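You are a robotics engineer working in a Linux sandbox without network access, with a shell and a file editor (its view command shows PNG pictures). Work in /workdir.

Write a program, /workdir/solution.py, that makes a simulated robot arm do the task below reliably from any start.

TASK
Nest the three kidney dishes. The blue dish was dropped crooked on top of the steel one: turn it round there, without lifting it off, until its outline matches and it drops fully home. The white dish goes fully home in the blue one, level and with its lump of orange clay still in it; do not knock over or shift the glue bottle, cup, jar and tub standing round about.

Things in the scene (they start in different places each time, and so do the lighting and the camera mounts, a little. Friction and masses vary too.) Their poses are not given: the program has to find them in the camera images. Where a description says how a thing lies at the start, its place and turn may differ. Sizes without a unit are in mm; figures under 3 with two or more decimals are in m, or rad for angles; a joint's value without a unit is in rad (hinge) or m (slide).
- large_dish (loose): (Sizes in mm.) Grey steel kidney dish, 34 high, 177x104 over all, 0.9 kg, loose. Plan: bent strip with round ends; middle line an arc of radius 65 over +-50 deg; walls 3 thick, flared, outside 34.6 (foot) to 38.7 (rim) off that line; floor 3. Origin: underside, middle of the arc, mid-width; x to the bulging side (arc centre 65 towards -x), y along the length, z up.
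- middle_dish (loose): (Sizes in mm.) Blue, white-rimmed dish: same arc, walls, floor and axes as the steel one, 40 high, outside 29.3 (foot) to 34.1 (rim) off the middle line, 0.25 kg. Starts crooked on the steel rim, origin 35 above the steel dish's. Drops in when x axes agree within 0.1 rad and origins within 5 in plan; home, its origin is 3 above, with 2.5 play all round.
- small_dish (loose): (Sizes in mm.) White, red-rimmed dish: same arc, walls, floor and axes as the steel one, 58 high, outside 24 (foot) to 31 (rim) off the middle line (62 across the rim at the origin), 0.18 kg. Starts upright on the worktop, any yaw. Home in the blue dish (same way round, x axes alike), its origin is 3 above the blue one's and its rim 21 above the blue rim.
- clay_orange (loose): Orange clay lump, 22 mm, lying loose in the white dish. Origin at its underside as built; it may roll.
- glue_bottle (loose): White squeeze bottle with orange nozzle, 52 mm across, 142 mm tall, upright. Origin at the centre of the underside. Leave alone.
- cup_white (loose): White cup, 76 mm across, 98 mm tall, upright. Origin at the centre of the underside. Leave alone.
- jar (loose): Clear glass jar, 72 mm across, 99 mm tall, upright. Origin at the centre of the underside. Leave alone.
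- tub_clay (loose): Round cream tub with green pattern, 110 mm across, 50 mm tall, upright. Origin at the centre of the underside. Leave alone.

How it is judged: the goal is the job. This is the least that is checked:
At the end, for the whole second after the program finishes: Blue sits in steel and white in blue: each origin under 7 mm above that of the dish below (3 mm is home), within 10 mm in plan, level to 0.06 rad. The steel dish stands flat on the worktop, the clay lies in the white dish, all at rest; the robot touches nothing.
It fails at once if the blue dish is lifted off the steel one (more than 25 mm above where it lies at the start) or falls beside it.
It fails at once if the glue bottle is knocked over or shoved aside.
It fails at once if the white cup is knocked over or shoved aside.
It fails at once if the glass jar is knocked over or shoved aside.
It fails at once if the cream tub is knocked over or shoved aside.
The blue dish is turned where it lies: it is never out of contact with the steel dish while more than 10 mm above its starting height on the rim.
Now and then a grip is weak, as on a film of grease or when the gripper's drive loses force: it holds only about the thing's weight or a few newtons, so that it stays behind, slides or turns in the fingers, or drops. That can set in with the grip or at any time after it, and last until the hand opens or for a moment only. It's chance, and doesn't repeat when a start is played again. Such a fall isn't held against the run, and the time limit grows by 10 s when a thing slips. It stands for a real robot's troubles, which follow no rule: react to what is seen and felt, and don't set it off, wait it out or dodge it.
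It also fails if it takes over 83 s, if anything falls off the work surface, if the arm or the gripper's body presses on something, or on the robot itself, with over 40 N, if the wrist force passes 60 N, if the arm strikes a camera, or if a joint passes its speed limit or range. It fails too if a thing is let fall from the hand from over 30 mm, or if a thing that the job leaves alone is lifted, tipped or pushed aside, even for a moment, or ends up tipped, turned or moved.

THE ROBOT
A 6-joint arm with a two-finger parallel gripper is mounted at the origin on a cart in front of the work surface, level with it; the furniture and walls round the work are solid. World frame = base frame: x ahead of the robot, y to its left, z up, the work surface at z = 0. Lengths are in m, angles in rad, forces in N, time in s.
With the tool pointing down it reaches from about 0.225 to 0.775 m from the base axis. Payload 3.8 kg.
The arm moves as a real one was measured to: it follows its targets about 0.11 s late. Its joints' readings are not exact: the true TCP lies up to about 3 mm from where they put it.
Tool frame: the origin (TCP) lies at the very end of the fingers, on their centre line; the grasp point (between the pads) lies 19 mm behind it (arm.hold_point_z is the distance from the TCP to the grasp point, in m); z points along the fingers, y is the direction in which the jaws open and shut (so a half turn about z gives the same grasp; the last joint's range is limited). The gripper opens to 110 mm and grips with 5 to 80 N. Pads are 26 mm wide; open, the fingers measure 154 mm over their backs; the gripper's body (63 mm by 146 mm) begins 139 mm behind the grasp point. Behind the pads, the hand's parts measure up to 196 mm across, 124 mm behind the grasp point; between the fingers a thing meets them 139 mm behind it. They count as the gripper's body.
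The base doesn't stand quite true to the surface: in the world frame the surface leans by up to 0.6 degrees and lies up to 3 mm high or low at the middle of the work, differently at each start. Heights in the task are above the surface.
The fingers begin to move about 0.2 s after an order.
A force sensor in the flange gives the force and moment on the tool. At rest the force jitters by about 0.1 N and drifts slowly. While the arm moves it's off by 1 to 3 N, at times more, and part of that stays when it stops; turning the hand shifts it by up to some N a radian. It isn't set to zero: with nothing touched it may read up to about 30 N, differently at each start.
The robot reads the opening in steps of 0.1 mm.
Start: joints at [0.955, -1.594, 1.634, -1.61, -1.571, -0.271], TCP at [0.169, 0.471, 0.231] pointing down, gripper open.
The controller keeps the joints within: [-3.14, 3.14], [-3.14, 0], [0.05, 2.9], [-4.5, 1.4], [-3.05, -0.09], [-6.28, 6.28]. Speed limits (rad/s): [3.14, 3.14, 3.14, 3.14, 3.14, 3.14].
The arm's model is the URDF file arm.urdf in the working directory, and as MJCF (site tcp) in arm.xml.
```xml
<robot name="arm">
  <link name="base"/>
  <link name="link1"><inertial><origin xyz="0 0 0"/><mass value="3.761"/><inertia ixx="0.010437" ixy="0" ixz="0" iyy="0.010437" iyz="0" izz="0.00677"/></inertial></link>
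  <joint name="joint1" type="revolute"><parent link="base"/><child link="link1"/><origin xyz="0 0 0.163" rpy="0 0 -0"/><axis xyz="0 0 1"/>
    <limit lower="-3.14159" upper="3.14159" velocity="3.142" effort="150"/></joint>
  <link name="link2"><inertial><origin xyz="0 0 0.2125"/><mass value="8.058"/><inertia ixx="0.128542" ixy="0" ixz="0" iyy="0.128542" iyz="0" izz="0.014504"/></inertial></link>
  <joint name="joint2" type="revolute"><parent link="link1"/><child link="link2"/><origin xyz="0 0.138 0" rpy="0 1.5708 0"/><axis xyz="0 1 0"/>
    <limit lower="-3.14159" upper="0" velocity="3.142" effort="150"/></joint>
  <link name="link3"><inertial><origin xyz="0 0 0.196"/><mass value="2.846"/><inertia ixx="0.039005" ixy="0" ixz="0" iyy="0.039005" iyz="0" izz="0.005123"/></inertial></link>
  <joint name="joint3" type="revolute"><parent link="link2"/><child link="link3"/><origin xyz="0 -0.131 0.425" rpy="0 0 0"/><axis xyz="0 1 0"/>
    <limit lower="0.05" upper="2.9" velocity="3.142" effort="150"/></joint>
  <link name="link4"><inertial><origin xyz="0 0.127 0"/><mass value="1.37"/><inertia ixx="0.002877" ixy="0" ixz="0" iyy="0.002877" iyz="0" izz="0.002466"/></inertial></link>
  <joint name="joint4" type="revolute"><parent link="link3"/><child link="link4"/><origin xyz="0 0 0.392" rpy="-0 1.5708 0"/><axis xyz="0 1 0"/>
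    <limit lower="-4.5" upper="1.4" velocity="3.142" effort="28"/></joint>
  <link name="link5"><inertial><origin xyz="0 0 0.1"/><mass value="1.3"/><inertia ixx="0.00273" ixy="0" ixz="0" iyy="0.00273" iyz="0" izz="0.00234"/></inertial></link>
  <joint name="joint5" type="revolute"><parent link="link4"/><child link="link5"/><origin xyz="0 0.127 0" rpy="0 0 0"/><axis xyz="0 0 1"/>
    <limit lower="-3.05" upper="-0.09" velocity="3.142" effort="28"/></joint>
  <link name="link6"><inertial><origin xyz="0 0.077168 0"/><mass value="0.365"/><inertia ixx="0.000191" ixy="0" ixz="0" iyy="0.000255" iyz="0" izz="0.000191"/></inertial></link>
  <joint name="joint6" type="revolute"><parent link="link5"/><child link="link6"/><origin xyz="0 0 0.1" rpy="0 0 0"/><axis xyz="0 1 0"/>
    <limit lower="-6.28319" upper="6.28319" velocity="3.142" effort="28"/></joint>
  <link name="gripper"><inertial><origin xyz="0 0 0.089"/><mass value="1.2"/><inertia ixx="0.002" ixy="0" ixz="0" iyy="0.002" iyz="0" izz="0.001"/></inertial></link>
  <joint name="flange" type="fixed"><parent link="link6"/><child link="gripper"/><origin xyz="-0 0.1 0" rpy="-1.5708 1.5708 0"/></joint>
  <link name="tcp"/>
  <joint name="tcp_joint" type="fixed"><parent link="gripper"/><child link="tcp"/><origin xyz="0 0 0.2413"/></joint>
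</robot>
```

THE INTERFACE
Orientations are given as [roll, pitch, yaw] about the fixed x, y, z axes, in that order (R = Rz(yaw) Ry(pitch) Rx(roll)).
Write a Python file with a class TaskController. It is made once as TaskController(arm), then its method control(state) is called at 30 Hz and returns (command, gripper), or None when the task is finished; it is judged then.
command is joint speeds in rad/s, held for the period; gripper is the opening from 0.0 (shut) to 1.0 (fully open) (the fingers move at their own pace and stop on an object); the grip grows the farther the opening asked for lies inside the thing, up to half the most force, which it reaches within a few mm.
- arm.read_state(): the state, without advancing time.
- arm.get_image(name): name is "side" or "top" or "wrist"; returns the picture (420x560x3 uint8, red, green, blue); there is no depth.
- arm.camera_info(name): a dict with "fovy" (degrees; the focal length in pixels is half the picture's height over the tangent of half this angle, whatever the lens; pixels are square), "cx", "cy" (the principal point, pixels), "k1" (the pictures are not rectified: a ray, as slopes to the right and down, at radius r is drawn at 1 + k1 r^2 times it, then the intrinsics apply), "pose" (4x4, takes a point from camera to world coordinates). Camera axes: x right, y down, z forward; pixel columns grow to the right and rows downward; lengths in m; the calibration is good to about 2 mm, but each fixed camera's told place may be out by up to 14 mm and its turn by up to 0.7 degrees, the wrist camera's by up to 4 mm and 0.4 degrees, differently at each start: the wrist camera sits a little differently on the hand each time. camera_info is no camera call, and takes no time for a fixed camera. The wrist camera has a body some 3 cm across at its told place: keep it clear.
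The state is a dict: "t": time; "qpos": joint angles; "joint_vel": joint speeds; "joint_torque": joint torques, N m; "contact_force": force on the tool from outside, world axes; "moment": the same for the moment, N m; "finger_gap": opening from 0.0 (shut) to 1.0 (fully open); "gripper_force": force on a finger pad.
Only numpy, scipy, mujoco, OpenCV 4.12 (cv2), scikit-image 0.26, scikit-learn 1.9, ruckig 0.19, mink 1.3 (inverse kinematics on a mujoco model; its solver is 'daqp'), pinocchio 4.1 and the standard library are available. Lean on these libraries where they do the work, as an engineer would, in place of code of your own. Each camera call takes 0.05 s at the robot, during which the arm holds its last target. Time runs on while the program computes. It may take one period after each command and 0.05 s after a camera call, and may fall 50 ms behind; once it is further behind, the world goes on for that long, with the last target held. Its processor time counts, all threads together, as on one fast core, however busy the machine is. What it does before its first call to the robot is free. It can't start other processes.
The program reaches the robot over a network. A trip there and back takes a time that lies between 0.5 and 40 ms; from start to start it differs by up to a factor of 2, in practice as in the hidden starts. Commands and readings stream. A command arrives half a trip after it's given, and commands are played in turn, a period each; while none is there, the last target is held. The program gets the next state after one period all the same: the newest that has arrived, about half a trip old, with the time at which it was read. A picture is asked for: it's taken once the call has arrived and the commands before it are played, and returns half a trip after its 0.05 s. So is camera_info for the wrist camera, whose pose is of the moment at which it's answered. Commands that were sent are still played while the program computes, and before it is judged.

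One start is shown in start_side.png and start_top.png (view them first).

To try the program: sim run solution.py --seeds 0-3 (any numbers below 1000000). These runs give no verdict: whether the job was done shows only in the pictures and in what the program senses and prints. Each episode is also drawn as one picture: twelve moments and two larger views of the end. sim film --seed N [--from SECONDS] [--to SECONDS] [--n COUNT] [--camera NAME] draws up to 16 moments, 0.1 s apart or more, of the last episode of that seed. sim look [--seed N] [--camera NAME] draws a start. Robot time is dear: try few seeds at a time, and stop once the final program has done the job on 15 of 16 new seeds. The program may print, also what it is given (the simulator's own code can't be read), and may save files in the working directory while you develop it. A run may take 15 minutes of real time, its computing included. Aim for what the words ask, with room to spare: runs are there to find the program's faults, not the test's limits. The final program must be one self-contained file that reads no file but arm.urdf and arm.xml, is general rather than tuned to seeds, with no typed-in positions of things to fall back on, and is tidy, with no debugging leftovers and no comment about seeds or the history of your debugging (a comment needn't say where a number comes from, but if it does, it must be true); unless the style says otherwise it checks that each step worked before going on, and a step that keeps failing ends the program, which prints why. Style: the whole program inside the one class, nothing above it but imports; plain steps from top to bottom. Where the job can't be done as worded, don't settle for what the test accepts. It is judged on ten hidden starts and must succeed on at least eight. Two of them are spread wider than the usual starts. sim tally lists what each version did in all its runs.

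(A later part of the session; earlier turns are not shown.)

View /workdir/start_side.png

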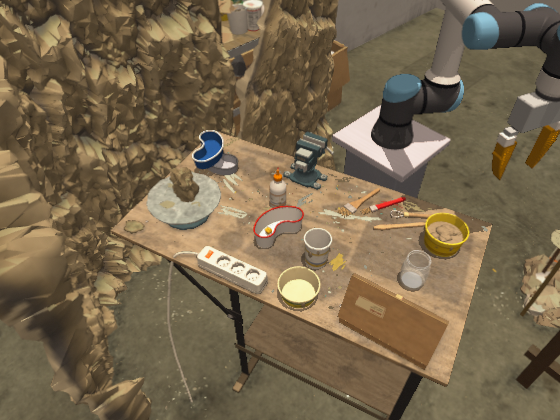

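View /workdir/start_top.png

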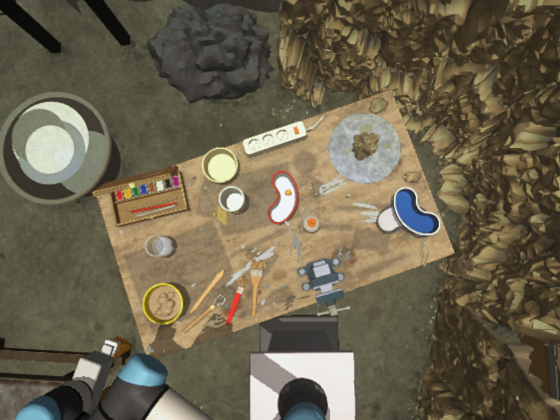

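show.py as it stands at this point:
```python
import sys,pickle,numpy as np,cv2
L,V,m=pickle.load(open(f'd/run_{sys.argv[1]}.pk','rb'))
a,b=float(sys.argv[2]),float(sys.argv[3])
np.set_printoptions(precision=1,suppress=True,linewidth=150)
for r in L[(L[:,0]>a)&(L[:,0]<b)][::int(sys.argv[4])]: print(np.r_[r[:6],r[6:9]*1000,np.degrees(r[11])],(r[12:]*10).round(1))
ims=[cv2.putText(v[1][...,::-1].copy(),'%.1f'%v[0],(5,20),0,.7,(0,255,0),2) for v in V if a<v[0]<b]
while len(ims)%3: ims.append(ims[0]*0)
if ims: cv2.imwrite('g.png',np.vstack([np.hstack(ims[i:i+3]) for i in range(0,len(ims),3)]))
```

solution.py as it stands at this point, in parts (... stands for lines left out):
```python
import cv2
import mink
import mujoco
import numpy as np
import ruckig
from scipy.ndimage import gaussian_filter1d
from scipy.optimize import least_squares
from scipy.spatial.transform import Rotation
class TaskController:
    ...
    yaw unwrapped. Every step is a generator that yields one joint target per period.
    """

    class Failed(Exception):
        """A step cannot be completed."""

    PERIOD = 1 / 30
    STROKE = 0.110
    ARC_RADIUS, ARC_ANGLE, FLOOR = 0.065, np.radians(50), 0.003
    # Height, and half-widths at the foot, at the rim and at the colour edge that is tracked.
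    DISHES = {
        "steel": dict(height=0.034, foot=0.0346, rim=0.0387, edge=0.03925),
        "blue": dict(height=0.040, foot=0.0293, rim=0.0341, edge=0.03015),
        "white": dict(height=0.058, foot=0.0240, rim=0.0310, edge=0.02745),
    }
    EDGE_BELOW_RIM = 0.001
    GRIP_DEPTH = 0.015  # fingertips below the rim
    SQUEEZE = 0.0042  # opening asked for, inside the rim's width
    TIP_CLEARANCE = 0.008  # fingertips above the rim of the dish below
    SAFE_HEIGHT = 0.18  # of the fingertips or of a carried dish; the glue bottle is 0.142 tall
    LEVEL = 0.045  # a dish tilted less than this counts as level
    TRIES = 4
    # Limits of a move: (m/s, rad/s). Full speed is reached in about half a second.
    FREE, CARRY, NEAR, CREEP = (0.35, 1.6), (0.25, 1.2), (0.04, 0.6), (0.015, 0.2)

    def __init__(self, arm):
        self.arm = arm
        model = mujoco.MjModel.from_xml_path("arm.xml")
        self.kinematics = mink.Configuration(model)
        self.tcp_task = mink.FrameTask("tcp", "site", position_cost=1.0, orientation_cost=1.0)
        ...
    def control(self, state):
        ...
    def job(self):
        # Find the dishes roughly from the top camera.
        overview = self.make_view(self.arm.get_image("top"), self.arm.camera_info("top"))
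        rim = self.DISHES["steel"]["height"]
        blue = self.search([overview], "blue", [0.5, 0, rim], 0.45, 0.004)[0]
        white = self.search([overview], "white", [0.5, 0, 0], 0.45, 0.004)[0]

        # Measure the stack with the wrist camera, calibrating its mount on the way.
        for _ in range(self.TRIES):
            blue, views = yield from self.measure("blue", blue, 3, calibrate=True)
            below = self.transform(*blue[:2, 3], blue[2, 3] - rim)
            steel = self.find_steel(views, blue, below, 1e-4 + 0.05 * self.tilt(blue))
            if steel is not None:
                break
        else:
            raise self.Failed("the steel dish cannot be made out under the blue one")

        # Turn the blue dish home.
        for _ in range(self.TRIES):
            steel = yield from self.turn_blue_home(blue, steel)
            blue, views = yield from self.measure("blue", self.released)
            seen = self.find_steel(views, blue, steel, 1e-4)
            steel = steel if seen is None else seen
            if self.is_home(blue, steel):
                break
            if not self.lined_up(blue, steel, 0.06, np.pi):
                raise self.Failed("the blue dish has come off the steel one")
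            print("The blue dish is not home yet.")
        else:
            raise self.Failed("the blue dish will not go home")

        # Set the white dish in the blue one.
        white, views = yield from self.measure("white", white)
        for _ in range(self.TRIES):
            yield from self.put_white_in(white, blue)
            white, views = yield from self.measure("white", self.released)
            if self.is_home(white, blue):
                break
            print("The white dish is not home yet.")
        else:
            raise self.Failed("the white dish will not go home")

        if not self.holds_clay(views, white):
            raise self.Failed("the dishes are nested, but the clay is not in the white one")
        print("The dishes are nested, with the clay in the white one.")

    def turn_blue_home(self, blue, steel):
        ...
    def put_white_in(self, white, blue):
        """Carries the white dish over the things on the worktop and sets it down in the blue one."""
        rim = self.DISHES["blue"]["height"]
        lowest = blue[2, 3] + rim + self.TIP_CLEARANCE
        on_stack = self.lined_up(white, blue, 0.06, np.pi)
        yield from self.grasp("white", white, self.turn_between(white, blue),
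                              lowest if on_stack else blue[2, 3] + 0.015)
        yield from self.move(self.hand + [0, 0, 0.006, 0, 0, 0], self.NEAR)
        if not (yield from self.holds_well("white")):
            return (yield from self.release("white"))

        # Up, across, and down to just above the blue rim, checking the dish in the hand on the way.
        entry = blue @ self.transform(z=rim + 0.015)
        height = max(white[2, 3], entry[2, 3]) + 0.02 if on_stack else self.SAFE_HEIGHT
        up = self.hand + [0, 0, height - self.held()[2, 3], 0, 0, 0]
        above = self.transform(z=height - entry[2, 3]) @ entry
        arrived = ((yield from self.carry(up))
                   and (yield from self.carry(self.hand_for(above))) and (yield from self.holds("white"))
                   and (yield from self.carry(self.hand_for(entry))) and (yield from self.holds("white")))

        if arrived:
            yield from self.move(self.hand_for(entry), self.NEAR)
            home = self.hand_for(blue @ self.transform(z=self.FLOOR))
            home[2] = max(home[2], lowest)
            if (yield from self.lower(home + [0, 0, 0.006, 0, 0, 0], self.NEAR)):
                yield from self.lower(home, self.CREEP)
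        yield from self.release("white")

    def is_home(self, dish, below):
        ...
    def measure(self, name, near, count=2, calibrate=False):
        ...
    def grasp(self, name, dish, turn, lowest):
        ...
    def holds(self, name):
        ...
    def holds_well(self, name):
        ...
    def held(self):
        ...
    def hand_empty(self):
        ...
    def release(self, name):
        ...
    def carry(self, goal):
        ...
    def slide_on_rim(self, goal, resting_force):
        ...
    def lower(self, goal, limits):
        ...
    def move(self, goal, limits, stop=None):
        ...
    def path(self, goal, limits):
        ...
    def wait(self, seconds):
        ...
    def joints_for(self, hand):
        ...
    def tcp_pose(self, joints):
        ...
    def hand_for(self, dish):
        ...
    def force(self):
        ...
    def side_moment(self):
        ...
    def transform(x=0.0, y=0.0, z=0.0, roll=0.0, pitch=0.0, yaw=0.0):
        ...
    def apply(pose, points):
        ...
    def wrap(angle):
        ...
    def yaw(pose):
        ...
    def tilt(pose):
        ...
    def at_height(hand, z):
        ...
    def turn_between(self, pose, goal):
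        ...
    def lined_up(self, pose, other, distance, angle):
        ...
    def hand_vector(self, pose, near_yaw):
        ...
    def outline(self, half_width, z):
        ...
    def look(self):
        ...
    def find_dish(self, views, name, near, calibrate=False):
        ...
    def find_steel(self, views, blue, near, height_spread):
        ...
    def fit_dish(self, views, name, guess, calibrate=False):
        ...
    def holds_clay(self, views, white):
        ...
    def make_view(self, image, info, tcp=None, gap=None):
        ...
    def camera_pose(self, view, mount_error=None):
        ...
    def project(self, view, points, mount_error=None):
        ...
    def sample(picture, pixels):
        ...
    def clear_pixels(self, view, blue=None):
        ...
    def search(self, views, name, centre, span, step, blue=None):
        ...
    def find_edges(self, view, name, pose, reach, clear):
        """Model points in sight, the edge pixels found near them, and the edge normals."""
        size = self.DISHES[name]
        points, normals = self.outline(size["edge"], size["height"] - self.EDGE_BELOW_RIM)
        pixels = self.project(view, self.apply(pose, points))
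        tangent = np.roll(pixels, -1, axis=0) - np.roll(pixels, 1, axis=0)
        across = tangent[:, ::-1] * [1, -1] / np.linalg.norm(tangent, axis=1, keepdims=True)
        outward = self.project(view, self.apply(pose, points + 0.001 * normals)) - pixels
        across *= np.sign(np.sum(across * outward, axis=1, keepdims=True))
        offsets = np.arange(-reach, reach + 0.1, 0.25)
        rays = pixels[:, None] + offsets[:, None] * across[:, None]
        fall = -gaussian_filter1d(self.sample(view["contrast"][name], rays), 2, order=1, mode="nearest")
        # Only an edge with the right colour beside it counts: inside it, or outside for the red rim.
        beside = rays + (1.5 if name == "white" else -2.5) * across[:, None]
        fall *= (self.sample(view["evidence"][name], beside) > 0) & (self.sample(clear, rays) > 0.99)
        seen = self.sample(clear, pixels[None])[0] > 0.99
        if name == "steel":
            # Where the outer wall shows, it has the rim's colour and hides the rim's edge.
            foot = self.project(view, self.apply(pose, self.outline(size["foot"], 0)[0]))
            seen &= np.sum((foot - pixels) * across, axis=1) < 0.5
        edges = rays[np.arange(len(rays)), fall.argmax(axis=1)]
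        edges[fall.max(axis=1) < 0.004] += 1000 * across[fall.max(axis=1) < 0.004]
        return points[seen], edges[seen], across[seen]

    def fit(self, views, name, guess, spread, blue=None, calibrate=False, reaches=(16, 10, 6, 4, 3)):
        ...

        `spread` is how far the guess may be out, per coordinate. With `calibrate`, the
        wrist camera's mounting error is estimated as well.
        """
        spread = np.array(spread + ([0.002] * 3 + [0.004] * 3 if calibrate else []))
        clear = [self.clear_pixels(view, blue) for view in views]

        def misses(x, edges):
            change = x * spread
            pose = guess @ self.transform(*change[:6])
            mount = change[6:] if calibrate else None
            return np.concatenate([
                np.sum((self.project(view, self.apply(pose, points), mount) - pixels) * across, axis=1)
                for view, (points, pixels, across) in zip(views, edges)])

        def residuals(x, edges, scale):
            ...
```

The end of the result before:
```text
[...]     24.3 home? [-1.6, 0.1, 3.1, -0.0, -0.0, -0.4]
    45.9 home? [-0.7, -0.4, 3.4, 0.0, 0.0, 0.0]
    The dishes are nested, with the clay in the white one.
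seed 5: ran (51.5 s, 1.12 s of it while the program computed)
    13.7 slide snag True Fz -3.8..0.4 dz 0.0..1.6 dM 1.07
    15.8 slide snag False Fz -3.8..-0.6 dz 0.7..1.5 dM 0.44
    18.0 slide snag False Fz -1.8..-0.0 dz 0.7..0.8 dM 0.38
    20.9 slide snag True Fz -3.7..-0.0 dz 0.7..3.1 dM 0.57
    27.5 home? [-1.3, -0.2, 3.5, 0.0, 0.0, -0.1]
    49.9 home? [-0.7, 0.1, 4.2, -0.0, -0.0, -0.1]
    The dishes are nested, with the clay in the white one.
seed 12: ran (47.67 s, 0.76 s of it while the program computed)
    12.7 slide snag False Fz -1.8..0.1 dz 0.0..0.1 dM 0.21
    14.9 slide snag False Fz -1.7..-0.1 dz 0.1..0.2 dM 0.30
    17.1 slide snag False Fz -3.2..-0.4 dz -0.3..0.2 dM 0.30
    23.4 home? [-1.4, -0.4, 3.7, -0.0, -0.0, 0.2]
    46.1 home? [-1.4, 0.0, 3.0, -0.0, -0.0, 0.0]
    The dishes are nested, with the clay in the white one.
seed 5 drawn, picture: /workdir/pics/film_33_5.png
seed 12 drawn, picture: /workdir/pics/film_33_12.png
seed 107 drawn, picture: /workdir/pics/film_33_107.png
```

```bash
cd /workdir; cat > t3.py <<'E'

class TaskController(TaskController):
    n=0; done=False
    def carry(s,g):
        s.n+=1; k=0; leg,at={0:(1,18),1:(2,22),2:(3,10)}[WHICH]
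        for q in (gen:=super().carry(g)):
            k+=1
            if s.n==leg and k==at and not s.done: s.opening=0.066; s.done=True; s.P('FORCED DROP',(s.hand[:3]*1e3).round())
            yield q
        return not s.hand_empty()
E
for w in 0 1 2; do (cat solution.py devtail.py t3.py; echo "WHICH=$w") > dev.py; sim run dev.py --seeds $((13+w)) | grep -vE "slide|steel \[|held blue"; done
```

```text
seed 13: ran (57.2 s, 2.5 s of it while the program computed)
  peaks (forces smoothed over 0.04 s; joint_speed as a share of its limit): {'wrist_N': 3.15, 'joint_speed': 0.52}
  printed:
    6.5 find blue [572.3, 102.9, 35.7, 0.0, 0.0, 7.4]
    The grip on the blue dish is weak.
    15.1 find blue [571.8, 102.8, 35.6, -0.0, 0.0, 7.2]
    15.1 home? [-14.0, 1.9, 34.0, -0.0, 0.0, -117.4]
    The blue dish is not home yet.
    32.1 find blue [565.8, 113.7, 4.5, 0.0, 0.0, 124.6]
    32.1 home? [-1.7, 0.5, 2.9, 0.0, 0.0, 0.0]
    35.8 find white [536.1, -157.3, 0.5, -0.0, 0.0, -43.3]
    40.5 held white True [0.4, -1.9, 43.4, 180.0, 0.0, -90.1] gap 58.3 F 19.1
    41.1 FORCED DROP [ 535. -156.  136.]
    The white dish has slipped from the fingers.
    41.7 held white False NOFIT gap 66.0 F 0.0
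    45.0 find white None
    48.3 find white None
    51.7 find white None
    55.4 find white None
    Stopped: the white dish is not to be seen upright
    tag 83784
seed 13 drawn, picture: /workdir/pics/film_34_13.png
1 run
seed 14: ran (57.34 s, 1.08 s of it while the program computed)
  peaks (forces smoothed over 0.04 s; joint_speed as a share of its limit): {'wrist_N': 3.07, 'joint_speed': 0.52}
  printed:
    6.2 find blue [538.1, 142.5, 33.1, 0.0, -0.0, -60.2]
    23.8 find blue [535.5, 147.4, 2.7, 0.0, 0.0, 73.4]
    23.8 home? [-1.4, 1.0, 3.6, 0.0, 0.0, 0.4]
    27.9 find white [498.5, -317.6, 0.8, 0.0, -0.0, -167.8]
    33.0 held white True [-0.0, -2.2, 44.5, -180.0, -0.0, -90.3] gap 58.6 F 34.3
    35.0 FORCED DROP [ 509. -197.  224.]
    The white dish has slipped from the fingers.
    35.6 held white False NOFIT gap 66.0 F 0.0
    39.0 find white [523.5, -130.1, -0.3, 0.0, 0.0, 119.4]
    39.0 home? [-269.4, -67.5, -3.0, -0.0, 0.0, 45.9]
    The white dish is not home yet.
    44.2 held white True [0.5, 1.3, 44.7, 180.0, -0.0, 90.3] gap 58.6 F 34.3
    47.3 held white True [0.3, 1.1, 43.6, 180.0, -0.0, 90.0] gap 58.6 F 34.3
    48.7 held white True [0.3, 1.1, 43.6, 179.9, 0.0, 90.0] gap 58.6 F 34.3
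    55.8 find white [535.6, 146.4, 5.4, 0.0, -0.0, 73.4]
    55.8 home? [-1.0, -0.4, 2.7, 0.0, -0.0, -0.0]
    The dishes are nested, with the clay in the white one.
    tag 19587
seed 14 drawn, picture: /workdir/pics/film_35_14.png
1 run
seed 15: ran (46.08 s, 1.43 s of it while the program computed)
  peaks (forces smoothed over 0.04 s; joint_speed as a share of its limit): {'wrist_N': 3.09, 'joint_speed': 0.52}
  printed:
    6.2 find blue [554.3, 158.5, 34.4, 0.0, -0.0, -134.5]
    The steel dish has shifted; following it.
    25.7 find blue [561.3, 163.5, 4.3, 0.0, 0.0, 16.8]
    25.7 home? [-1.6, 0.6, 4.0, 0.0, 0.0, 0.3]
    30.1 find white [548.4, -356.2, -3.9, 0.0, -0.0, -62.2]
    35.5 held white True [0.2, 1.7, 43.3, -180.0, 0.0, 89.9] gap 58.6 F 34.1
    39.6 held white True [0.2, 1.7, 43.4, 180.0, 0.0, 89.9] gap 58.6 F 34.1
    40.1 FORCED DROP [560. 163. 198.]
    The white dish has slipped from the fingers.
    40.6 held white False NOFIT gap 66.0 F 0.0
    44.5 find white [560.5, 162.2, 7.4, -0.0, -0.0, 17.2]
    44.5 home? [-1.1, -1.0, 3.1, -0.0, -0.0, 0.3]
    The dishes are nested, with the clay in the white one.
    tag 2553
seed 15 drawn, picture: /workdir/pics/film_36_15.png
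1 run
```

```bash
cd /workdir; python show.py 83784 40 49 1000
```

View /workdir/g.png

```text
[  40.    -0.2   11.3    0.7   58.3   19.1  534.7 -155.9   49.2 -133.3] [ 0.5 -0.5  2.3]
```

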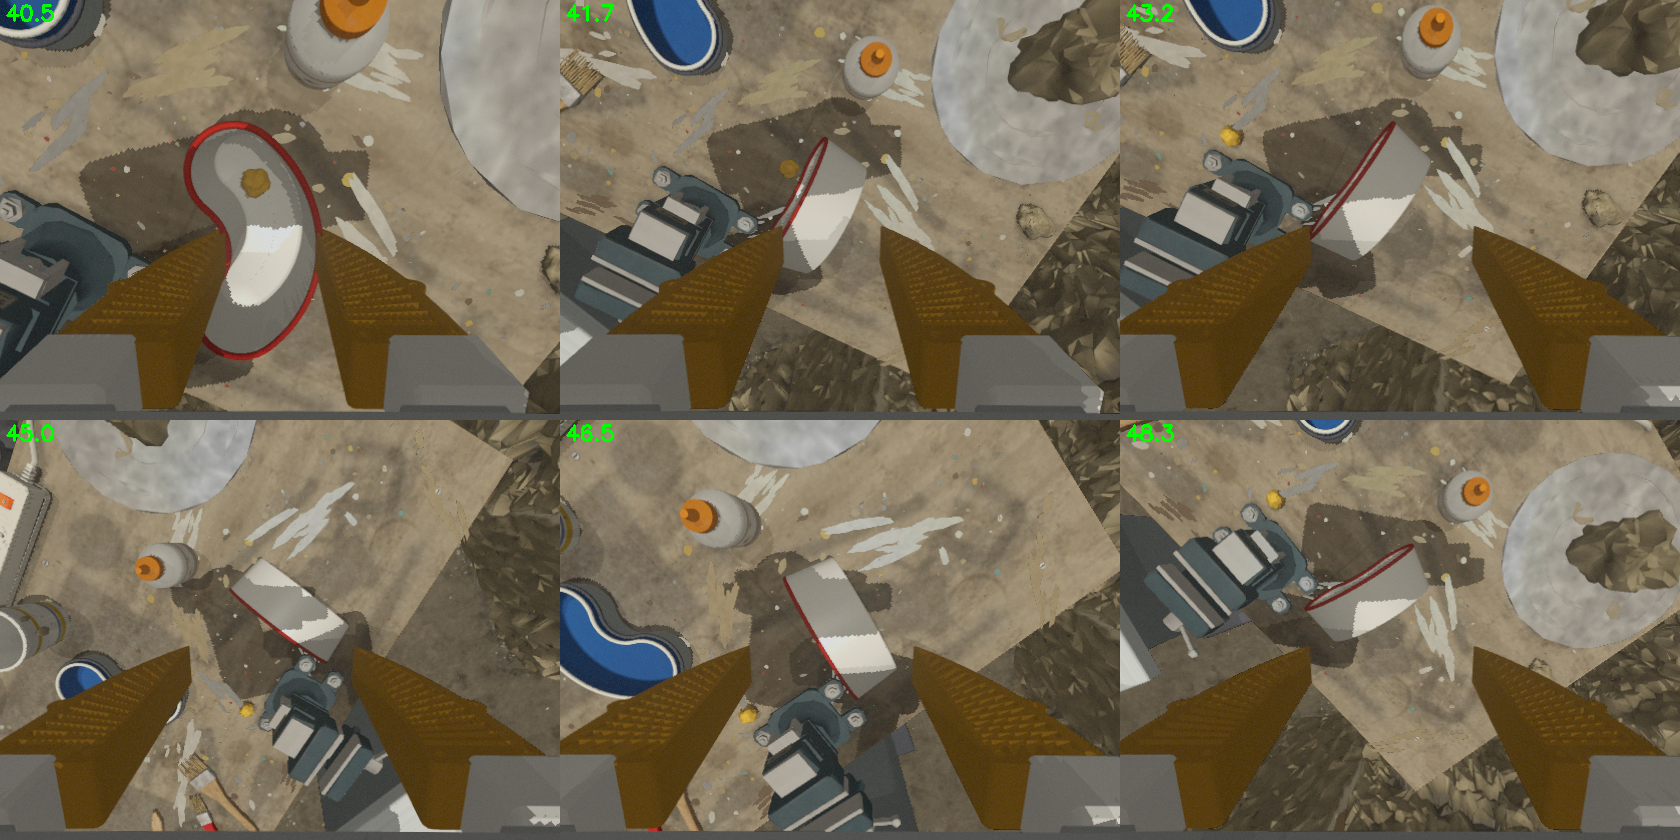

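```bash
cd /workdir; python show.py 83784 10 11.5 4 | head; python - <<'E'
s=open('solution.py').read()
s=s.replace('''        blue = self.search([overview], "blue", [0.5, 0, rim], 0.45, 0.004)[0]
        white = self.search([overview], "white", [0.5, 0, 0], 0.45, 0.004)[0]''','''        blue = self.search([overview], "blue", [*self.WORKSPACE_MIDDLE, rim], self.WORKSPACE_SPAN, 0.004)[0]
        white = self.search([overview], "white", [*self.WORKSPACE_MIDDLE, 0], self.WORKSPACE_SPAN, 0.004)[0]''')
s=s.replace("    STROKE = 0.110\n","    STROKE = 0.110\n    WORKSPACE_MIDDLE, WORKSPACE_SPAN = (0.5, 0.0), 0.45  # the square in front of the arm that is searched\n")
s=s.replace('''        print("The dishes are nested, with the clay in the white one.")
''','''        print(f"Nested, with the clay in place: blue {1000 * (blue[2, 3] - steel[2, 3]):.1f} mm above steel, "
              f"white {1000 * (white[2, 3] - blue[2, 3]):.1f} mm above blue.")
''')
s=s.replace('''        edges = rays[np.arange(len(rays)), fall.argmax(axis=1)]
        edges[fall.max(axis=1) < 0.004] += 1000 * across[fall.max(axis=1) < 0.004]
''','''        edges = rays[np.arange(len(rays)), fall.argmax(axis=1)]
        # A point with no edge near it becomes a far outlier: it disagrees, but does not pull the fit.
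        missing = fall.max(axis=1) < 0.004
        edges[missing] += 1000 * across[missing]
''')
s=s.replace('''            return (yield from self.release("white"))
''','''            yield from self.release("white")
            return
''')
s=s.replace("        def misses(x, edges):","        def misses(x, edges):").replace("Full speed is reached in about half a second.","").replace("(m/s, rad/s). \n","(m/s, rad/s).\n")
open('solution.py','w').write(s)
E
cat solution.py; awk 'length>120' solution.py
```

```text
[  10.     7.4   10.1    3.3   92.2    0.   570.3  102.7   60.7 -262.6] [-0.8 -0.1  2.6]
[  10.2    7.2   10.1    3.4   68.1    1.3  570.3  102.7   60.7 -262.6] [-0.9  0.3  2.6]
[  10.3    8.    10.3    3.1   65.    35.8  570.3  102.7   60.7 -262.6] [-0.7 -1.9  2.5]
[  10.4    7.5   10.1    3.    65.6    9.3  570.3  102.7   60.7 -262.6] [-1.  -0.6  2.5]
[  10.6    7.3   10.4    3.2   65.7    8.   570.3  102.7   60.7 -262.6] [-0.9 -0.7  2.6]
[  10.7    7.6   10.1    3.4   65.7    8.   570.3  102.7   60.7 -262.6] [-0.9 -0.6  2.6]
[  10.8    7.6   10.     2.9   65.7    8.   570.3  102.7   60.7 -262.6] [-0.9 -0.7  2.5]
[  11.1    7.6   10.1    3.1   65.7    8.   570.3  102.7   60.7 -262.6] [-1.  -0.7  2.5]
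[  11.2    7.3   10.2    3.2   77.3    0.   570.3  102.7   60.7 -262.6] [-0.8 -0.2  2.5]
[  11.4    7.5   10.2    2.8   91.3    0.   570.3  102.7   60.7 -262.6] [-0.8 -0.2  2.5]
import cv2
import mink
import mujoco
import numpy as np
import ruckig
from scipy.ndimage import gaussian_filter1d
from scipy.optimize import least_squares
from scipy.spatial.transform import Rotation


class TaskController:
    """Nests three kidney dishes: turns blue home in steel, then sets white in blue.

    Dish poses are 4x4 matrices. Hand poses are [x, y, z, roll, pitch, yaw] with the
    yaw unwrapped. Every step is a generator that yields one joint target per period.
    """

    class Failed(Exception):
        """A step cannot be completed."""

    PERIOD = 1 / 30
    STROKE = 0.110
    WORKSPACE_MIDDLE, WORKSPACE_SPAN = (0.5, 0.0), 0.45  # the square in front of the arm that is searched
    ARC_RADIUS, ARC_ANGLE, FLOOR = 0.065, np.radians(50), 0.003
    # Height, and half-widths at the foot, at the rim and at the colour edge that is tracked.
    DISHES = {
        "steel": dict(height=0.034, foot=0.0346, rim=0.0387, edge=0.03925),
        "blue": dict(height=0.040, foot=0.0293, rim=0.0341, edge=0.03015),
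        "white": dict(height=0.058, foot=0.0240, rim=0.0310, edge=0.02745),
    }
    EDGE_BELOW_RIM = 0.001
    GRIP_DEPTH = 0.015  # fingertips below the rim
    SQUEEZE = 0.0042  # opening asked for, inside the rim's width
    TIP_CLEARANCE = 0.008  # fingertips above the rim of the dish below
    SAFE_HEIGHT = 0.18  # of the fingertips or of a carried dish; the glue bottle is 0.142 tall
    LEVEL = 0.045  # a dish tilted less than this counts as level
    TRIES = 4
    # Limits of a move: (m/s, rad/s).
    FREE, CARRY, NEAR, CREEP = (0.35, 1.6), (0.25, 1.2), (0.04, 0.6), (0.015, 0.2)

    def __init__(self, arm):
        self.arm = arm
        model = mujoco.MjModel.from_xml_path("arm.xml")
        self.kinematics = mink.Configuration(model)
        self.tcp_task = mink.FrameTask("tcp", "site", position_cost=1.0, orientation_cost=1.0)
        self.state = self.joints = self.hand = None
        self.opening = self.STROKE
        self.mount_error = np.zeros(6)
        self.in_hand = self.grip_height = self.released = self.last_view = None
        self.steps = self.job()

    def control(self, state):
        self.state = state
        if self.joints is None:
            self.joints = np.array(state["qpos"])
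            self.hand = self.hand_vector(self.tcp_pose(self.joints), self.joints[0] - np.pi)
        try:
            target = next(self.steps)
        except StopIteration:
            return None
        except self.Failed as why:
            print(f"Stopped: {why}")
            return None
        speed = np.clip((target - self.joints) / self.PERIOD, -2.7, 2.7)
        self.joints = self.joints + speed * self.PERIOD
        return speed, self.opening / self.STROKE

    # ------------------------------------------------------------------ the job

    def job(self):
        # Find the dishes roughly from the top camera.
        overview = self.make_view(self.arm.get_image("top"), self.arm.camera_info("top"))
        rim = self.DISHES["steel"]["height"]
        blue = self.search([overview], "blue", [*self.WORKSPACE_MIDDLE, rim], self.WORKSPACE_SPAN, 0.004)[0]
        white = self.search([overview], "white", [*self.WORKSPACE_MIDDLE, 0], self.WORKSPACE_SPAN, 0.004)[0]

        # Measure the stack with the wrist camera, calibrating its mount on the way.
        for _ in range(self.TRIES):
            blue, views = yield from self.measure("blue", blue, 3, calibrate=True)
            below = self.transform(*blue[:2, 3], blue[2, 3] - rim)
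            steel = self.find_steel(views, blue, below, 1e-4 + 0.05 * self.tilt(blue))
            if steel is not None:
                break
        else:
            raise self.Failed("the steel dish cannot be made out under the blue one")

        # Turn the blue dish home.
        for _ in range(self.TRIES):
            steel = yield from self.turn_blue_home(blue, steel)
            blue, views = yield from self.measure("blue", self.released)
            seen = self.find_steel(views, blue, steel, 1e-4)
            steel = steel if seen is None else seen
            if self.is_home(blue, steel):
                break
            if not self.lined_up(blue, steel, 0.06, np.pi):
                raise self.Failed("the blue dish has come off the steel one")
            print("The blue dish is not home yet.")
        else:
            raise self.Failed("the blue dish will not go home")

        # Set the white dish in the blue one.
        white, views = yield from self.measure("white", white)
        for _ in range(self.TRIES):
            yield from self.put_white_in(white, blue)
            white, views = yield from self.measure("white", self.released)
            if self.is_home(white, blue):
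                break
            print("The white dish is not home yet.")
        else:
            raise self.Failed("the white dish will not go home")

        if not self.holds_clay(views, white):
            raise self.Failed("the dishes are nested, but the clay is not in the white one")
        print(f"Nested, with the clay in place: blue {1000 * (blue[2, 3] - steel[2, 3]):.1f} mm above steel, "
              f"white {1000 * (white[2, 3] - blue[2, 3]):.1f} mm above blue.")

    def turn_blue_home(self, blue, steel):
        """Turns the blue dish on the steel rim, lowers it and lets it drop the last bit.

        The turn is made in stages, since the steel dish may be dragged along; returns its pose.
        """
        rim = self.DISHES["steel"]["height"]
        lowest = steel[2, 3] + rim + self.TIP_CLEARANCE
        yield from self.grasp("blue", blue, self.turn_between(blue, steel), lowest)
        resting_force = self.force()[2]
        snagged = False
        for _ in range(10):
            if not (yield from self.holds_well("blue")):
                break
            seen = self.find_steel([self.last_view], self.held(), steel, 1e-4)
            if seen is None and snagged:
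                print("The steel dish is not where it was.")
                break
            if seen is not None and not self.lined_up(seen, steel, 0.0025, 0.035):
                print("The steel dish has shifted; following it.")
                steel = seen

            blue = self.held()
            if self.lined_up(blue, steel, 0.0015, 0.02) and self.tilt(blue) < self.LEVEL:
                break
            if self.tilt(blue) > self.LEVEL:
                # One end has dipped into the steel dish: tip it back onto the rim.
                level = self.transform(*blue[:2, 3], steel[2, 3] + rim, yaw=self.yaw(blue))
                yield from self.move(self.hand_for(level), self.NEAR)
            turn = self.turn_between(blue, steel)
            stages = max(np.ceil(abs(turn) / 0.8), 1)
            goal = self.hand_for(steel @ self.transform(yaw=turn / stages - turn))
            snagged = yield from self.slide_on_rim(self.at_height(goal, self.hand[2]), resting_force)

        if not self.hand_empty() and self.lined_up(self.held(), steel, 0.006, 0.12):
            yield from self.lower(self.at_height(self.hand, lowest), self.CREEP)
        yield from self.release("blue")
        return steel

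    def put_white_in(self, white, blue):
        """Carries the white dish over the things on the worktop and sets it down in the blue one."""
        rim = self.DISHES["blue"]["height"]
        lowest = blue[2, 3] + rim + self.TIP_CLEARANCE
        on_stack = self.lined_up(white, blue, 0.06, np.pi)
        yield from self.grasp("white", white, self.turn_between(white, blue),
                              lowest if on_stack else blue[2, 3] + 0.015)
        yield from self.move(self.hand + [0, 0, 0.006, 0, 0, 0], self.NEAR)
        if not (yield from self.holds_well("white")):
            yield from self.release("white")
            return

        # Up, across, and down to just above the blue rim, checking the dish in the hand on the way.
        entry = blue @ self.transform(z=rim + 0.015)
        height = max(white[2, 3], entry[2, 3]) + 0.02 if on_stack else self.SAFE_HEIGHT
        up = self.hand + [0, 0, height - self.held()[2, 3], 0, 0, 0]
        above = self.transform(z=height - entry[2, 3]) @ entry
        arrived = ((yield from self.carry(up))
                   and (yield from self.carry(self.hand_for(above))) and (yield from self.holds("white"))
                   and (yield from self.carry(self.hand_for(entry))) and (yield from self.holds("white")))

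        if arrived:
            yield from self.move(self.hand_for(entry), self.NEAR)
            home = self.hand_for(blue @ self.transform(z=self.FLOOR))
            home[2] = max(home[2], lowest)
            if (yield from self.lower(home + [0, 0, 0.006, 0, 0, 0], self.NEAR)):
                yield from self.lower(home, self.CREEP)
        yield from self.release("white")

    def is_home(self, dish, below):
        return (dish[2, 3] - below[2, 3] < self.FLOOR + 0.004 and self.tilt(dish) < self.LEVEL
                and self.lined_up(dish, below, 0.008, 0.15))

    # ------------------------------------------------------------------ handling

    def measure(self, name, near, count=2, calibrate=False):
        """Measures a dish from safely above, a quarter turn between pictures; returns its pose and the views."""
        if self.hand[2] < self.SAFE_HEIGHT:
            yield from self.move(self.at_height(self.hand, self.SAFE_HEIGHT), self.FREE)
        self.opening = self.STROKE
        for attempt in range(self.TRIES):
            step = np.pi / 2 * (1 if self.joints[5] > 0 else -1)
            yaws = self.hand[5] + step * (np.arange(count) + attempt / self.TRIES)
            views = []
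            for i, yaw in enumerate(yaws):
                x, y = near[:2, 3] + 0.02 * np.array([np.cos(yaw), np.sin(yaw)])
                yield from self.move([x, y, self.SAFE_HEIGHT + 0.07 * (i % 2), np.pi, 0, yaw], self.FREE)
                views.append((yield from self.look()))
            dish = self.find_dish(views, name, near, calibrate)
            if dish is not None:
                return dish, views
        raise self.Failed(f"the {name} dish is not to be seen upright")

    def grasp(self, name, dish, turn, lowest):
        """Grips a dish across its waist, no lower than `lowest`, leaving the wrist room for `turn`."""
        size = self.DISHES[name]
        options = []
        for side in (-1, 1):
            # The pad bridges the hollow side, so the middle of the grip lies a little towards it.
            grip = dish @ self.transform(-0.002, 0, size["height"] - self.GRIP_DEPTH, np.pi, 0, side * np.pi / 2)
            options += [self.hand_vector(grip, self.hand[5] + shift) for shift in (-np.pi, np.pi)]
        wrist_middle = self.joints[0] - np.pi
        turns = (0, turn) if abs(turn) < 2.9 else (-np.pi, np.pi)  # a half turn may go either way
        options = [g for g in options if all(abs(g[5] + t - wrist_middle) < 4.72 for t in turns)]
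        goal = min(options, key=lambda g: abs(g[5] - self.hand[5]))
        goal[2] = max(goal[2], lowest)
        near = goal + np.r_[dish[:3, 2] * (self.GRIP_DEPTH + 0.015), 0, 0, 0]

        self.opening = 2 * size["rim"] + 0.024
        yield from self.move(self.at_height(near, self.SAFE_HEIGHT), self.FREE)
        yield from self.move(near, self.FREE)
        yield from self.lower(goal, self.NEAR)
        self.grip_height = self.hand[2]
        self.opening = 2 * size["rim"] - self.SQUEEZE
        yield from self.wait(0.7)
        self.in_hand = np.linalg.inv(self.transform(*self.hand)) @ dish

    def holds(self, name):
        """Whether the dish is in the fingers; if so, measures afresh how it sits there."""
        view = self.last_view = yield from self.look()
        if self.hand_empty():
            print(f"The {name} dish has slipped from the fingers.")
            return False
        dish = self.fit_dish([view], name, self.held())
        if dish is not None:
            self.in_hand = np.linalg.inv(view["tcp"]) @ dish
        return True

    def holds_well(self, name):
        """Whether the dish is in the fingers, squeezed firmly and has not slid or turned in them."""
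        expected = self.in_hand
        if not (yield from self.holds(name)):
            return False
        slip = np.linalg.inv(expected) @ self.in_hand
        if self.state["gripper_force"] < 8 or slip[2, 3] < -0.004 or self.tilt(slip) > 0.15:
            print(f"The grip on the {name} dish is weak.")
            return False
        return True

    def held(self):
        return self.transform(*self.hand) @ self.in_hand

    def hand_empty(self):
        return self.state["gripper_force"] < 0.3

    def release(self, name):
        self.released = self.held()
        self.opening = 2 * self.DISHES[name]["rim"] + 0.024
        yield from self.wait(0.6)

    def carry(self, goal):
        """Moves the hand with the white dish to `goal`; returns False if the dish is lost."""
        while not (yield from self.move(goal, self.CARRY, stop=self.hand_empty)):
            if not (yield from self.holds("white")):
                return False
        return True

    def slide_on_rim(self, goal, resting_force):
        """Slides the gripped dish to `goal`, resting lightly on the rim; returns whether it snagged.

        The hand follows the rim by feel, bearing about 1 N of the weight. A snag is felt as a jump
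        in the wrist's bending moment (whose reading also drifts as the hand turns); the hand then
        halts and eases the dish over the edge.
        """
        snagged, rise, usual = False, 0.0, self.side_moment()
        lowest, highest = self.grip_height - goal[2] + np.array([-0.0005, 0.003])
        for hand in self.path(goal, self.NEAR):
            pressing = self.force()[2] - resting_force + 1.0
            rise = np.clip(rise + 0.0005 * pressing * self.PERIOD, min(lowest, 0), max(highest, 0))
            yield self.joints_for(hand + [0, 0, rise, 0, 0, 0])
            while np.linalg.norm(self.side_moment() - usual) > 0.28:
                snagged = True
                if rise >= highest:
                    break
                rise += 0.003 * self.PERIOD
< truncated lines 300-313 >
...---------------------------------- motion

    def move(self, goal, limits, stop=None):
        """Moves the hand to `goal` unless `stop()` comes true; returns whether it got there."""
        for hand in self.path(goal, limits):
            if stop is not None and stop():
                return False
            yield self.joints_for(hand)
        return True

    def path(self, goal, limits):
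        """Hand poses, one per period, along a smooth straight line to `goal`."""
        start, change = self.hand.copy(), np.asarray(goal) - self.hand
        rate = 1 / max(np.linalg.norm(change[:3]) / limits[0], np.linalg.norm(change[3:]) / limits[1], 1e-3)
        request, trajectory = ruckig.InputParameter(1), ruckig.Trajectory(1)
        request.current_position, request.target_position = [0.0], [1.0]
        request.max_velocity, request.max_acceleration, request.max_jerk = [rate], [3 * rate], [20 * rate]
        ruckig.Ruckig(1).calculate(request, trajectory)
        for t in np.linspace(0, trajectory.duration, int(trajectory.duration / self.PERIOD) + 2)[1:]:
            yield start + change * trajectory.at_time(t)[0][0]

    def wait(self, seconds):
        for _ in range(round(seconds / self.PERIOD)):
            yield self.joints

    def joints_for(self, hand):
        """Makes `hand` the commanded hand pose and returns the joint angles for it."""
        self.hand = hand
        self.kinematics.update(self.joints)
        self.tcp_task.set_target(mink.SE3.from_matrix(self.transform(*hand)))
        for _ in range(2):
            speed = mink.solve_ik(self.kinematics, [self.tcp_task], 1.0, "daqp", damping=1e-6)
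            self.kinematics.integrate_inplace(speed, 1.0)
        return self.kinematics.q.copy()

    def tcp_pose(self, joints):
        self.kinematics.update(np.asarray(joints))
        return self.kinematics.get_transform_frame_to_world("tcp", "site").as_matrix()

    def hand_for(self, dish):
        """The hand pose that brings the gripped dish to the pose `dish`, turning the short way."""
        turn = self.turn_between(self.held(), dish)
        return self.hand_vector(dish @ np.linalg.inv(self.in_hand), self.hand[5] + turn)

    def force(self):
        return np.array(self.state["contact_force"])

    def side_moment(self):
        """The wrist's bending moment in tool axes."""
        return (self.tcp_pose(self.state["qpos"])[:3, :3].T @ self.state["moment"])[:2]

    # ------------------------------------------------------------------ geometry

    @staticmethod
    def transform(x=0.0, y=0.0, z=0.0, roll=0.0, pitch=0.0, yaw=0.0):
        pose = np.eye(4)
        pose[:3, :3] = Rotation.from_euler("xyz", [roll, pitch, yaw]).as_matrix()
        pose[:3, 3] = x, y, z
        return pose

    @staticmethod
    def apply(pose, points):
        return points @ pose[:3, :3].T + pose[:3, 3]

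    @staticmethod
    def wrap(angle):
        return (angle + np.pi) % (2 * np.pi) - np.pi

    @staticmethod
    def yaw(pose):
        return np.arctan2(pose[1, 0], pose[0, 0])

    @staticmethod
    def tilt(pose):
        return np.arccos(min(pose[2, 2], 1.0))

    @staticmethod
    def at_height(hand, z):
        return np.r_[hand[:2], z, hand[3:]]

    def turn_between(self, pose, goal):
        return self.wrap(self.yaw(goal) - self.yaw(pose))

    def lined_up(self, pose, other, distance, angle):
        return np.linalg.norm(pose[:2, 3] - other[:2, 3]) < distance and abs(self.turn_between(pose, other)) <= angle

    def hand_vector(self, pose, near_yaw):
        roll, pitch, yaw = Rotation.from_matrix(pose[:3, :3]).as_euler("xyz")
        return np.r_[pose[:3, 3], roll % (2 * np.pi), pitch, near_yaw + self.wrap(yaw - near_yaw)]

    def outline(self, half_width, z):
        """Points round a dish at a distance from its middle line, and their outward normals."""
        arc = np.linspace(-self.ARC_ANGLE, self.ARC_ANGLE, 48, endpoint=False)
        cap = np.linspace(0, np.pi, 28, endpoint=False)
        end = np.full_like(cap, self.ARC_ANGLE)
        along = np.r_[arc, end, -arc[::3], -end]
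        facing = np.r_[arc, end + cap, np.pi - arc[::3], np.pi - end + cap]
        middle = np.c_[self.ARC_RADIUS * (np.cos(along) - 1), self.ARC_RADIUS * np.sin(along),
                       np.full_like(along, z)]
        normals = np.c_[np.cos(facing), np.sin(facing), np.zeros_like(facing)]
        return middle + half_width * normals, normals

    # ------------------------------------------------------------------ vision

    def look(self):
        """Lets the arm come to rest and takes a wrist picture."""
        yield from self.wait(0.3)
        image, info = self.arm.get_image("wrist"), self.arm.camera_info("wrist")
        state = self.arm.read_state()
        return self.make_view(image, info, self.tcp_pose(state["qpos"]), state["finger_gap"] * self.STROKE)

    def find_dish(self, views, name, near, calibrate=False):
        """The pose of the blue or white dish on the worktop or on the stack, close to `near`, or None."""
        for height in (min(near[2, 3], 0.04), 0.0, 0.025):
            for guess in self.search(views, name, [*near[:2, 3], height], 0.1, 0.003)[:2]:
                dish = self.fit_dish(views, name, guess, calibrate)
                if dish is not None and dish[2, 3] > -0.02 and self.tilt(dish) < 0.7:
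                    return dish
        return None

    def find_steel(self, views, blue, near, height_spread):
        """The pose of the steel dish, flat on the worktop close to `near` and under blue, or None."""
        spread = [0.01, 0.01, height_spread, 1e-4, 1e-4, 0.1]
        best, needed = None, 0.75
        for guess in [near] + self.search(views, "steel", near[:3, 3], 0.05, 0.002, blue)[:20]:
            steel, agreement = self.fit(views, "steel", guess, spread, blue, reaches=(8, 5, 3))
            if agreement > needed:
                best, needed = steel, agreement
            if agreement > 0.92:
                break
        return best

    def fit_dish(self, views, name, guess, calibrate=False):
        """The blue or white dish's pose, or None. A tilt too small to be measured well is taken as level."""
        dish, agreement = self.fit(views, name, guess, [0.02, 0.02, 0.02, 0.1, 0.1, 0.3], calibrate=calibrate)
        if agreement < 0.85:
            return None
        if self.tilt(dish) > self.LEVEL:
            return dish
        level = self.transform(*dish[:3, 3], yaw=self.yaw(dish))
        return self.fit(views, name, level, [0.02, 0.02, 0.02, 0.002, 0.002, 0.3], reaches=(4,))[0]

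    def holds_clay(self, views, white):
        size = self.DISHES["white"]
        rim = self.apply(white, self.outline(size["edge"] - 0.002, size["height"])[0])
        for view in views:
            red, green, blue = view["rgb"]
            inside = cv2.fillPoly(np.zeros_like(red), [np.int32(self.project(view, rim))], 1)
            orange = (green > 1.6 * blue) & (red > 1.15 * green) & (red < 2.2 * green)
            if np.sum(orange * inside * self.clear_pixels(view)) > 30:
                return True
        return False

    def make_view(self, image, info, tcp=None, gap=None):
        """A picture with two colour maps per dish.

        "evidence" is positive on the dish's colour (white dish: on its red rim);
        "contrast" falls on crossing the tracked edge outwards, in light or shade.
        """
        red, green, blue = cv2.split(cv2.GaussianBlur(image.astype(np.float32), (0, 0), 0.6))
        coolness = np.log((blue + 5) / np.sqrt((red + 5) * (green + 5)))
        worktop = np.percentile(coolness[80:280, 160:400], 30)
        evidence = {
            "steel": np.clip((coolness - worktop - 0.12) / 0.08, -1, 1),
            "blue": np.clip((coolness - 0.1) / 0.3, -1, 1),
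            "white": np.clip(5 * (red - 1.5 * green) / (red + 20), 0, 1) * (green < 1.5 * blue + 10) - 0.1,
        }
        contrast = {
            "steel": coolness - 0.2 * np.log(green + 5),
            "blue": (0.35 * blue - red) / 255,
            "white": (green - red) / 255,
        }
        return dict(info=info, tcp=tcp, gap=gap, rgb=(red, green, blue), evidence=evidence, contrast=contrast)

    def camera_pose(self, view, mount_error=None):
        if view["tcp"] is None:
            return view["info"]["pose"]
        error = self.mount_error if mount_error is None else mount_error
        return view["info"]["pose"] @ self.transform(*error)

    def project(self, view, points, mount_error=None):
        info, camera = view["info"], self.camera_pose(view, mount_error)
        local = (points - camera[:3, 3]) @ camera[:3, :3]
        slope = local[..., :2] / local[..., 2:]
        slope = slope * (1 + info["k1"] * np.sum(slope ** 2, axis=-1, keepdims=True))
        focal = view["rgb"][0].shape[0] / 2 / np.tan(np.radians(info["fovy"]) / 2)
        return slope * focal + [info["cx"], info["cy"]]

    @staticmethod
    def sample(picture, pixels):
        return cv2.remap(picture, pixels.astype(np.float32), None, cv2.INTER_LINEAR)

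    def clear_pixels(self, view, blue=None):
        """1 where neither the fingers nor the blue dish (if its pose is given) are in the way."""
        clear = np.ones_like(view["rgb"][0])
        if view["tcp"] is not None:
            for side in (-1, 1):
                corners = np.array([[x, side * (view["gap"] / 2 + y), z]
                                    for z, back in ((0.004, 0.016), (-0.12, 0.05))
                                    for x in (-0.018, 0.018) for y in (-0.003, back)])
                pixels = self.project(view, self.apply(view["tcp"], corners))
                cv2.fillConvexPoly(clear, cv2.convexHull(np.int32(pixels)), 0)
        if blue is not None:
            size = self.DISHES["blue"]
            for share in np.linspace(0, 1, 5):
                width = size["foot"] + share * (size["rim"] - size["foot"]) + 0.0025
                ring = self.outline(width, share * size["height"])[0]
                cv2.fillPoly(clear, [np.int32(np.rint(self.project(view, self.apply(blue, ring))))], 0)
        return clear

    def search(self, views, name, centre, span, step, blue=None):
        """Rough poses of a level dish within `span` of `centre`, best first, by matching its shape in plan."""
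        size, half = self.DISHES[name], int(0.1 / step)
        offsets = np.arange(-span - 0.1, span + 0.1, step)
        x, y = np.meshgrid(centre[0] + offsets, centre[1] + offsets)
        grid = np.dstack([x, y, np.full_like(x, centre[2] + size["height"])])
        plan = sum(self.sample(view["evidence"][name] * self.clear_pixels(view, blue),
                               self.project(view, grid)) for view in views)
        ring = self.outline(size["edge"] + (0.002 if name == "white" else 0), 0)[0]
        found = []
        for yaw in np.linspace(-np.pi, np.pi, 60, endpoint=False):
            shape = np.zeros((2 * half + 1, 2 * half + 1), np.float32)
            corners = np.int32(16 * (self.apply(self.transform(yaw=yaw), ring)[:, :2] / step + half))
            if name == "white":
                cv2.polylines(shape, [corners], True, 1, shift=4)
            else:
                cv2.fillPoly(shape, [corners], 1, shift=4)
            shape = cv2.GaussianBlur(shape / shape.sum(), (0, 0), 1)
            _, score, _, (col, row) = cv2.minMaxLoc(cv2.matchTemplate(plan, shape, cv2.TM_CCORR))
            found.append((score, x[0, col + half], y[row + half, 0], yaw))
        return [self.transform(x, y, centre[2], yaw=yaw) for _, x, y, yaw in sorted(found, reverse=True)]

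    def find_edges(self, view, name, pose, reach, clear):
        """Model points in sight, the edge pixels found near them, and the edge normals."""
        size = self.DISHES[name]
        points, normals = self.outline(size["edge"], size["height"] - self.EDGE_BELOW_RIM)
        pixels = self.project(view, self.apply(pose, points))
        tangent = np.roll(pixels, -1, axis=0) - np.roll(pixels, 1, axis=0)
        across = tangent[:, ::-1] * [1, -1] / np.linalg.norm(tangent, axis=1, keepdims=True)
        outward = self.project(view, self.apply(pose, points + 0.001 * normals)) - pixels
        across *= np.sign(np.sum(across * outward, axis=1, keepdims=True))
        offsets = np.arange(-reach, reach + 0.1, 0.25)
        rays = pixels[:, None] + offsets[:, None] * across[:, None]
        fall = -gaussian_filter1d(self.sample(view["contrast"][name], rays), 2, order=1, mode="nearest")
        # Only an edge with the right colour beside it counts: inside it, or outside for the red rim.
        beside = rays + (1.5 if name == "white" else -2.5) * across[:, None]
        fall *= (self.sample(view["evidence"][name], beside) > 0) & (self.sample(clear, rays) > 0.99)
        seen = self.sample(clear, pixels[None])[0] > 0.99
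        if name == "steel":
            # Where the outer wall shows, it has the rim's colour and hides the rim's edge.
            foot = self.project(view, self.apply(pose, self.outline(size["foot"], 0)[0]))
            seen &= np.sum((foot - pixels) * across, axis=1) < 0.5
        edges = rays[np.arange(len(rays)), fall.argmax(axis=1)]
        # A point with no edge near it becomes a far outlier: it disagrees, but does not pull the fit.
        missing = fall.max(axis=1) < 0.004
        edges[missing] += 1000 * across[missing]
        return points[seen], edges[seen], across[seen]

    def fit(self, views, name, guess, spread, blue=None, calibrate=False, reaches=(16, 10, 6, 4, 3)):
        """Fits a dish's pose to its edges; returns it and the share of the outline that agrees.

        `spread` is how far the guess may be out, per coordinate. With `calibrate`, the
        wrist camera's mounting error is estimated as well.
        """
        spread = np.array(spread + ([0.002] * 3 + [0.004] * 3 if calibrate else []))
        clear = [self.clear_pixels(view, blue) for view in views]

        def misses(x, edges):
            change = x * spread
            pose = guess @ self.transform(*change[:6])
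            mount = change[6:] if calibrate else None
            return np.concatenate([
                np.sum((self.project(view, self.apply(pose, points), mount) - pixels) * across, axis=1)
                for view, (points, pixels, across) in zip(views, edges)])

        def residuals(x, edges, scale):
            miss = misses(x, edges)
            return np.r_[miss / np.sqrt(1 + (miss / scale) ** 2), x]

        x, pose = np.zeros(len(spread)), guess
        for reach in reaches:
            edges = [self.find_edges(view, name, pose, reach, mask) for view, mask in zip(views, clear)]
            x = least_squares(residuals, x, args=(edges, reach / 3), max_nfev=8).x
            pose = guess @ self.transform(*(x * spread)[:6])
            if calibrate:
                self.mount_error = (x * spread)[6:]
        agree = np.abs(misses(x, edges)) < 1.2
        return pose, agree.sum() / max(agree.size, len(views) * (12 if name == "steel" else 40))
```

```bash
cd /workdir; python - <<'E'
s=open('solution.py').read()
s=s.replace('''                yield from self.move(self.hand_for(level), self.NEAR)
''','''                yield from self.move(self.hand_for(level), self.NEAR)
                self.grip_height = self.hand[2]
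''')
s=s.replace("The turn is made in stages, since the steel dish may be dragged along; returns its pose.","The steel dish may be dragged along, so it is measured between stages and its pose returned.")
open('solution.py','w').write(s)
E
cat > t4.py <<'E'

class TaskController(TaskController):
    first=True
    def turn_blue_home(s,b,st):
        if not s.first: return (yield from super().turn_blue_home(b,st))
        s.first=False; t=s.turn_between(b,st)
        yield from s.grasp('blue',b,t,0); f=s.force()[2]; yield from s.holds('blue')
        yield from s.slide_on_rim(s.at_height(s.hand_for(st@s.transform(yaw=-np.sign(t)*ANG)),s.hand[2]),f)
        yield from s.release('blue'); return st
    def put_white_in(s,*a): raise s.Failed('test over')
E
for a in "16 0.2" "17 0.4"; do set -- $a; (cat solution.py devtail.py t4.py; echo "ANG=$2") > dev.py; sim run dev.py --seeds $1; done
```

```text
seed 16: ran (37.2 s, 1.12 s of it while the program computed)
  peaks (forces smoothed over 0.04 s; joint_speed as a share of its limit): {'wrist_N': 3.12, 'joint_speed': 0.52}
  printed:
    7.1 find blue [474.0, -243.8, 39.6, 0.0, -0.0, -90.0]
    7.1 steel [470.5, -248.7, 5.5, -0.0, -0.0, 178.7]
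    11.8 held blue True [0.3, 2.1, 25.7, 180.0, -0.0, 90.1] gap 66.0 F 6.5
    14.7 slide snag False Fz -1.7..-0.0 dz 0.0..0.2 dM 0.40
    18.8 find blue [471.3, -248.2, 38.6, -1.6, 3.9, -169.0]
    18.8 steel [470.4, -248.5, 5.5, -0.0, -0.0, 178.9]
    18.8 home? [-0.9, -0.4, 33.1, -1.6, 3.9, 12.1]
    The blue dish is not home yet.
    23.6 held blue True [0.3, 1.7, 25.7, 179.8, -0.5, 90.2] gap 64.5 F 18.7
    23.6 steel None
    25.5 slide snag False Fz -3.9..-0.3 dz -0.3..0.1 dM 0.31
    25.8 held blue True [0.3, 1.6, 25.7, 179.8, -0.6, 90.1] gap 64.5 F 18.6
    25.8 steel [470.8, -249.2, 5.5, -0.0, -0.0, 178.8]
    31.9 find blue [472.3, -248.6, 9.3, 0.0, 0.0, 178.5]
    31.9 steel [470.8, -248.6, 5.5, -0.0, -0.0, 178.9]
    31.9 home? [-1.6, 0.0, 3.9, 0.0, 0.0, -0.4]
    35.7 find white [470.4, 100.1, 3.7, 0.0, -0.0, 106.9]
    Stopped: test over
    tag 61768
seed 16 drawn, picture: /workdir/pics/film_37_16.png
1 run
seed 17: ran (35.6 s, 0.93 s of it while the program computed)
  peaks (forces smoothed over 0.04 s; joint_speed as a share of its limit): {'wrist_N': 2.18, 'joint_speed': 0.52}
  printed:
    6.3 find blue [572.4, 135.0, 37.7, -0.0, -0.0, 79.3]
    6.3 steel [587.6, 141.1, 3.7, 0.0, -0.0, 6.3]
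    11.1 held blue True [0.2, -1.7, 26.1, -180.0, -0.0, -90.0] gap 64.7 F 16.3
    13.1 slide snag False Fz -1.4..0.2 dz 0.0..0.4 dM 0.41
    17.2 find blue [587.3, 141.3, 37.8, 0.0, -0.0, 29.0]
    17.2 steel [587.8, 141.0, 3.7, 0.0, -0.0, 6.4]
    17.2 home? [-0.5, 0.3, 34.1, 0.0, -0.0, 22.6]
    The blue dish is not home yet.
    22.1 held blue True [-0.4, 2.0, 25.2, 180.0, -0.0, 90.2] gap 64.5 F 18.8
    22.1 steel [588.1, 141.4, 3.7, 0.0, -0.0, 6.7]
    23.4 slide snag False Fz -2.3..0.1 dz 0.0..0.2 dM 0.27
    23.8 held blue True [-0.4, 2.1, 25.3, 180.0, 0.0, 90.2] gap 64.5 F 18.8
    23.8 steel [588.0, 141.3, 3.7, 0.0, -0.0, 6.5]
    29.8 find blue [586.4, 141.1, 7.7, 0.0, -0.0, 6.5]
    29.8 steel [587.6, 141.0, 3.7, 0.0, -0.0, 6.2]
    29.8 home? [-1.2, 0.2, 4.1, 0.0, -0.0, 0.2]
    34.1 find white [480.0, -360.2, -0.7, -0.0, -0.0, 180.0]
    Stopped: test over
    tag 52628
seed 17 drawn, picture: /workdir/pics/film_38_17.png
1 run
```

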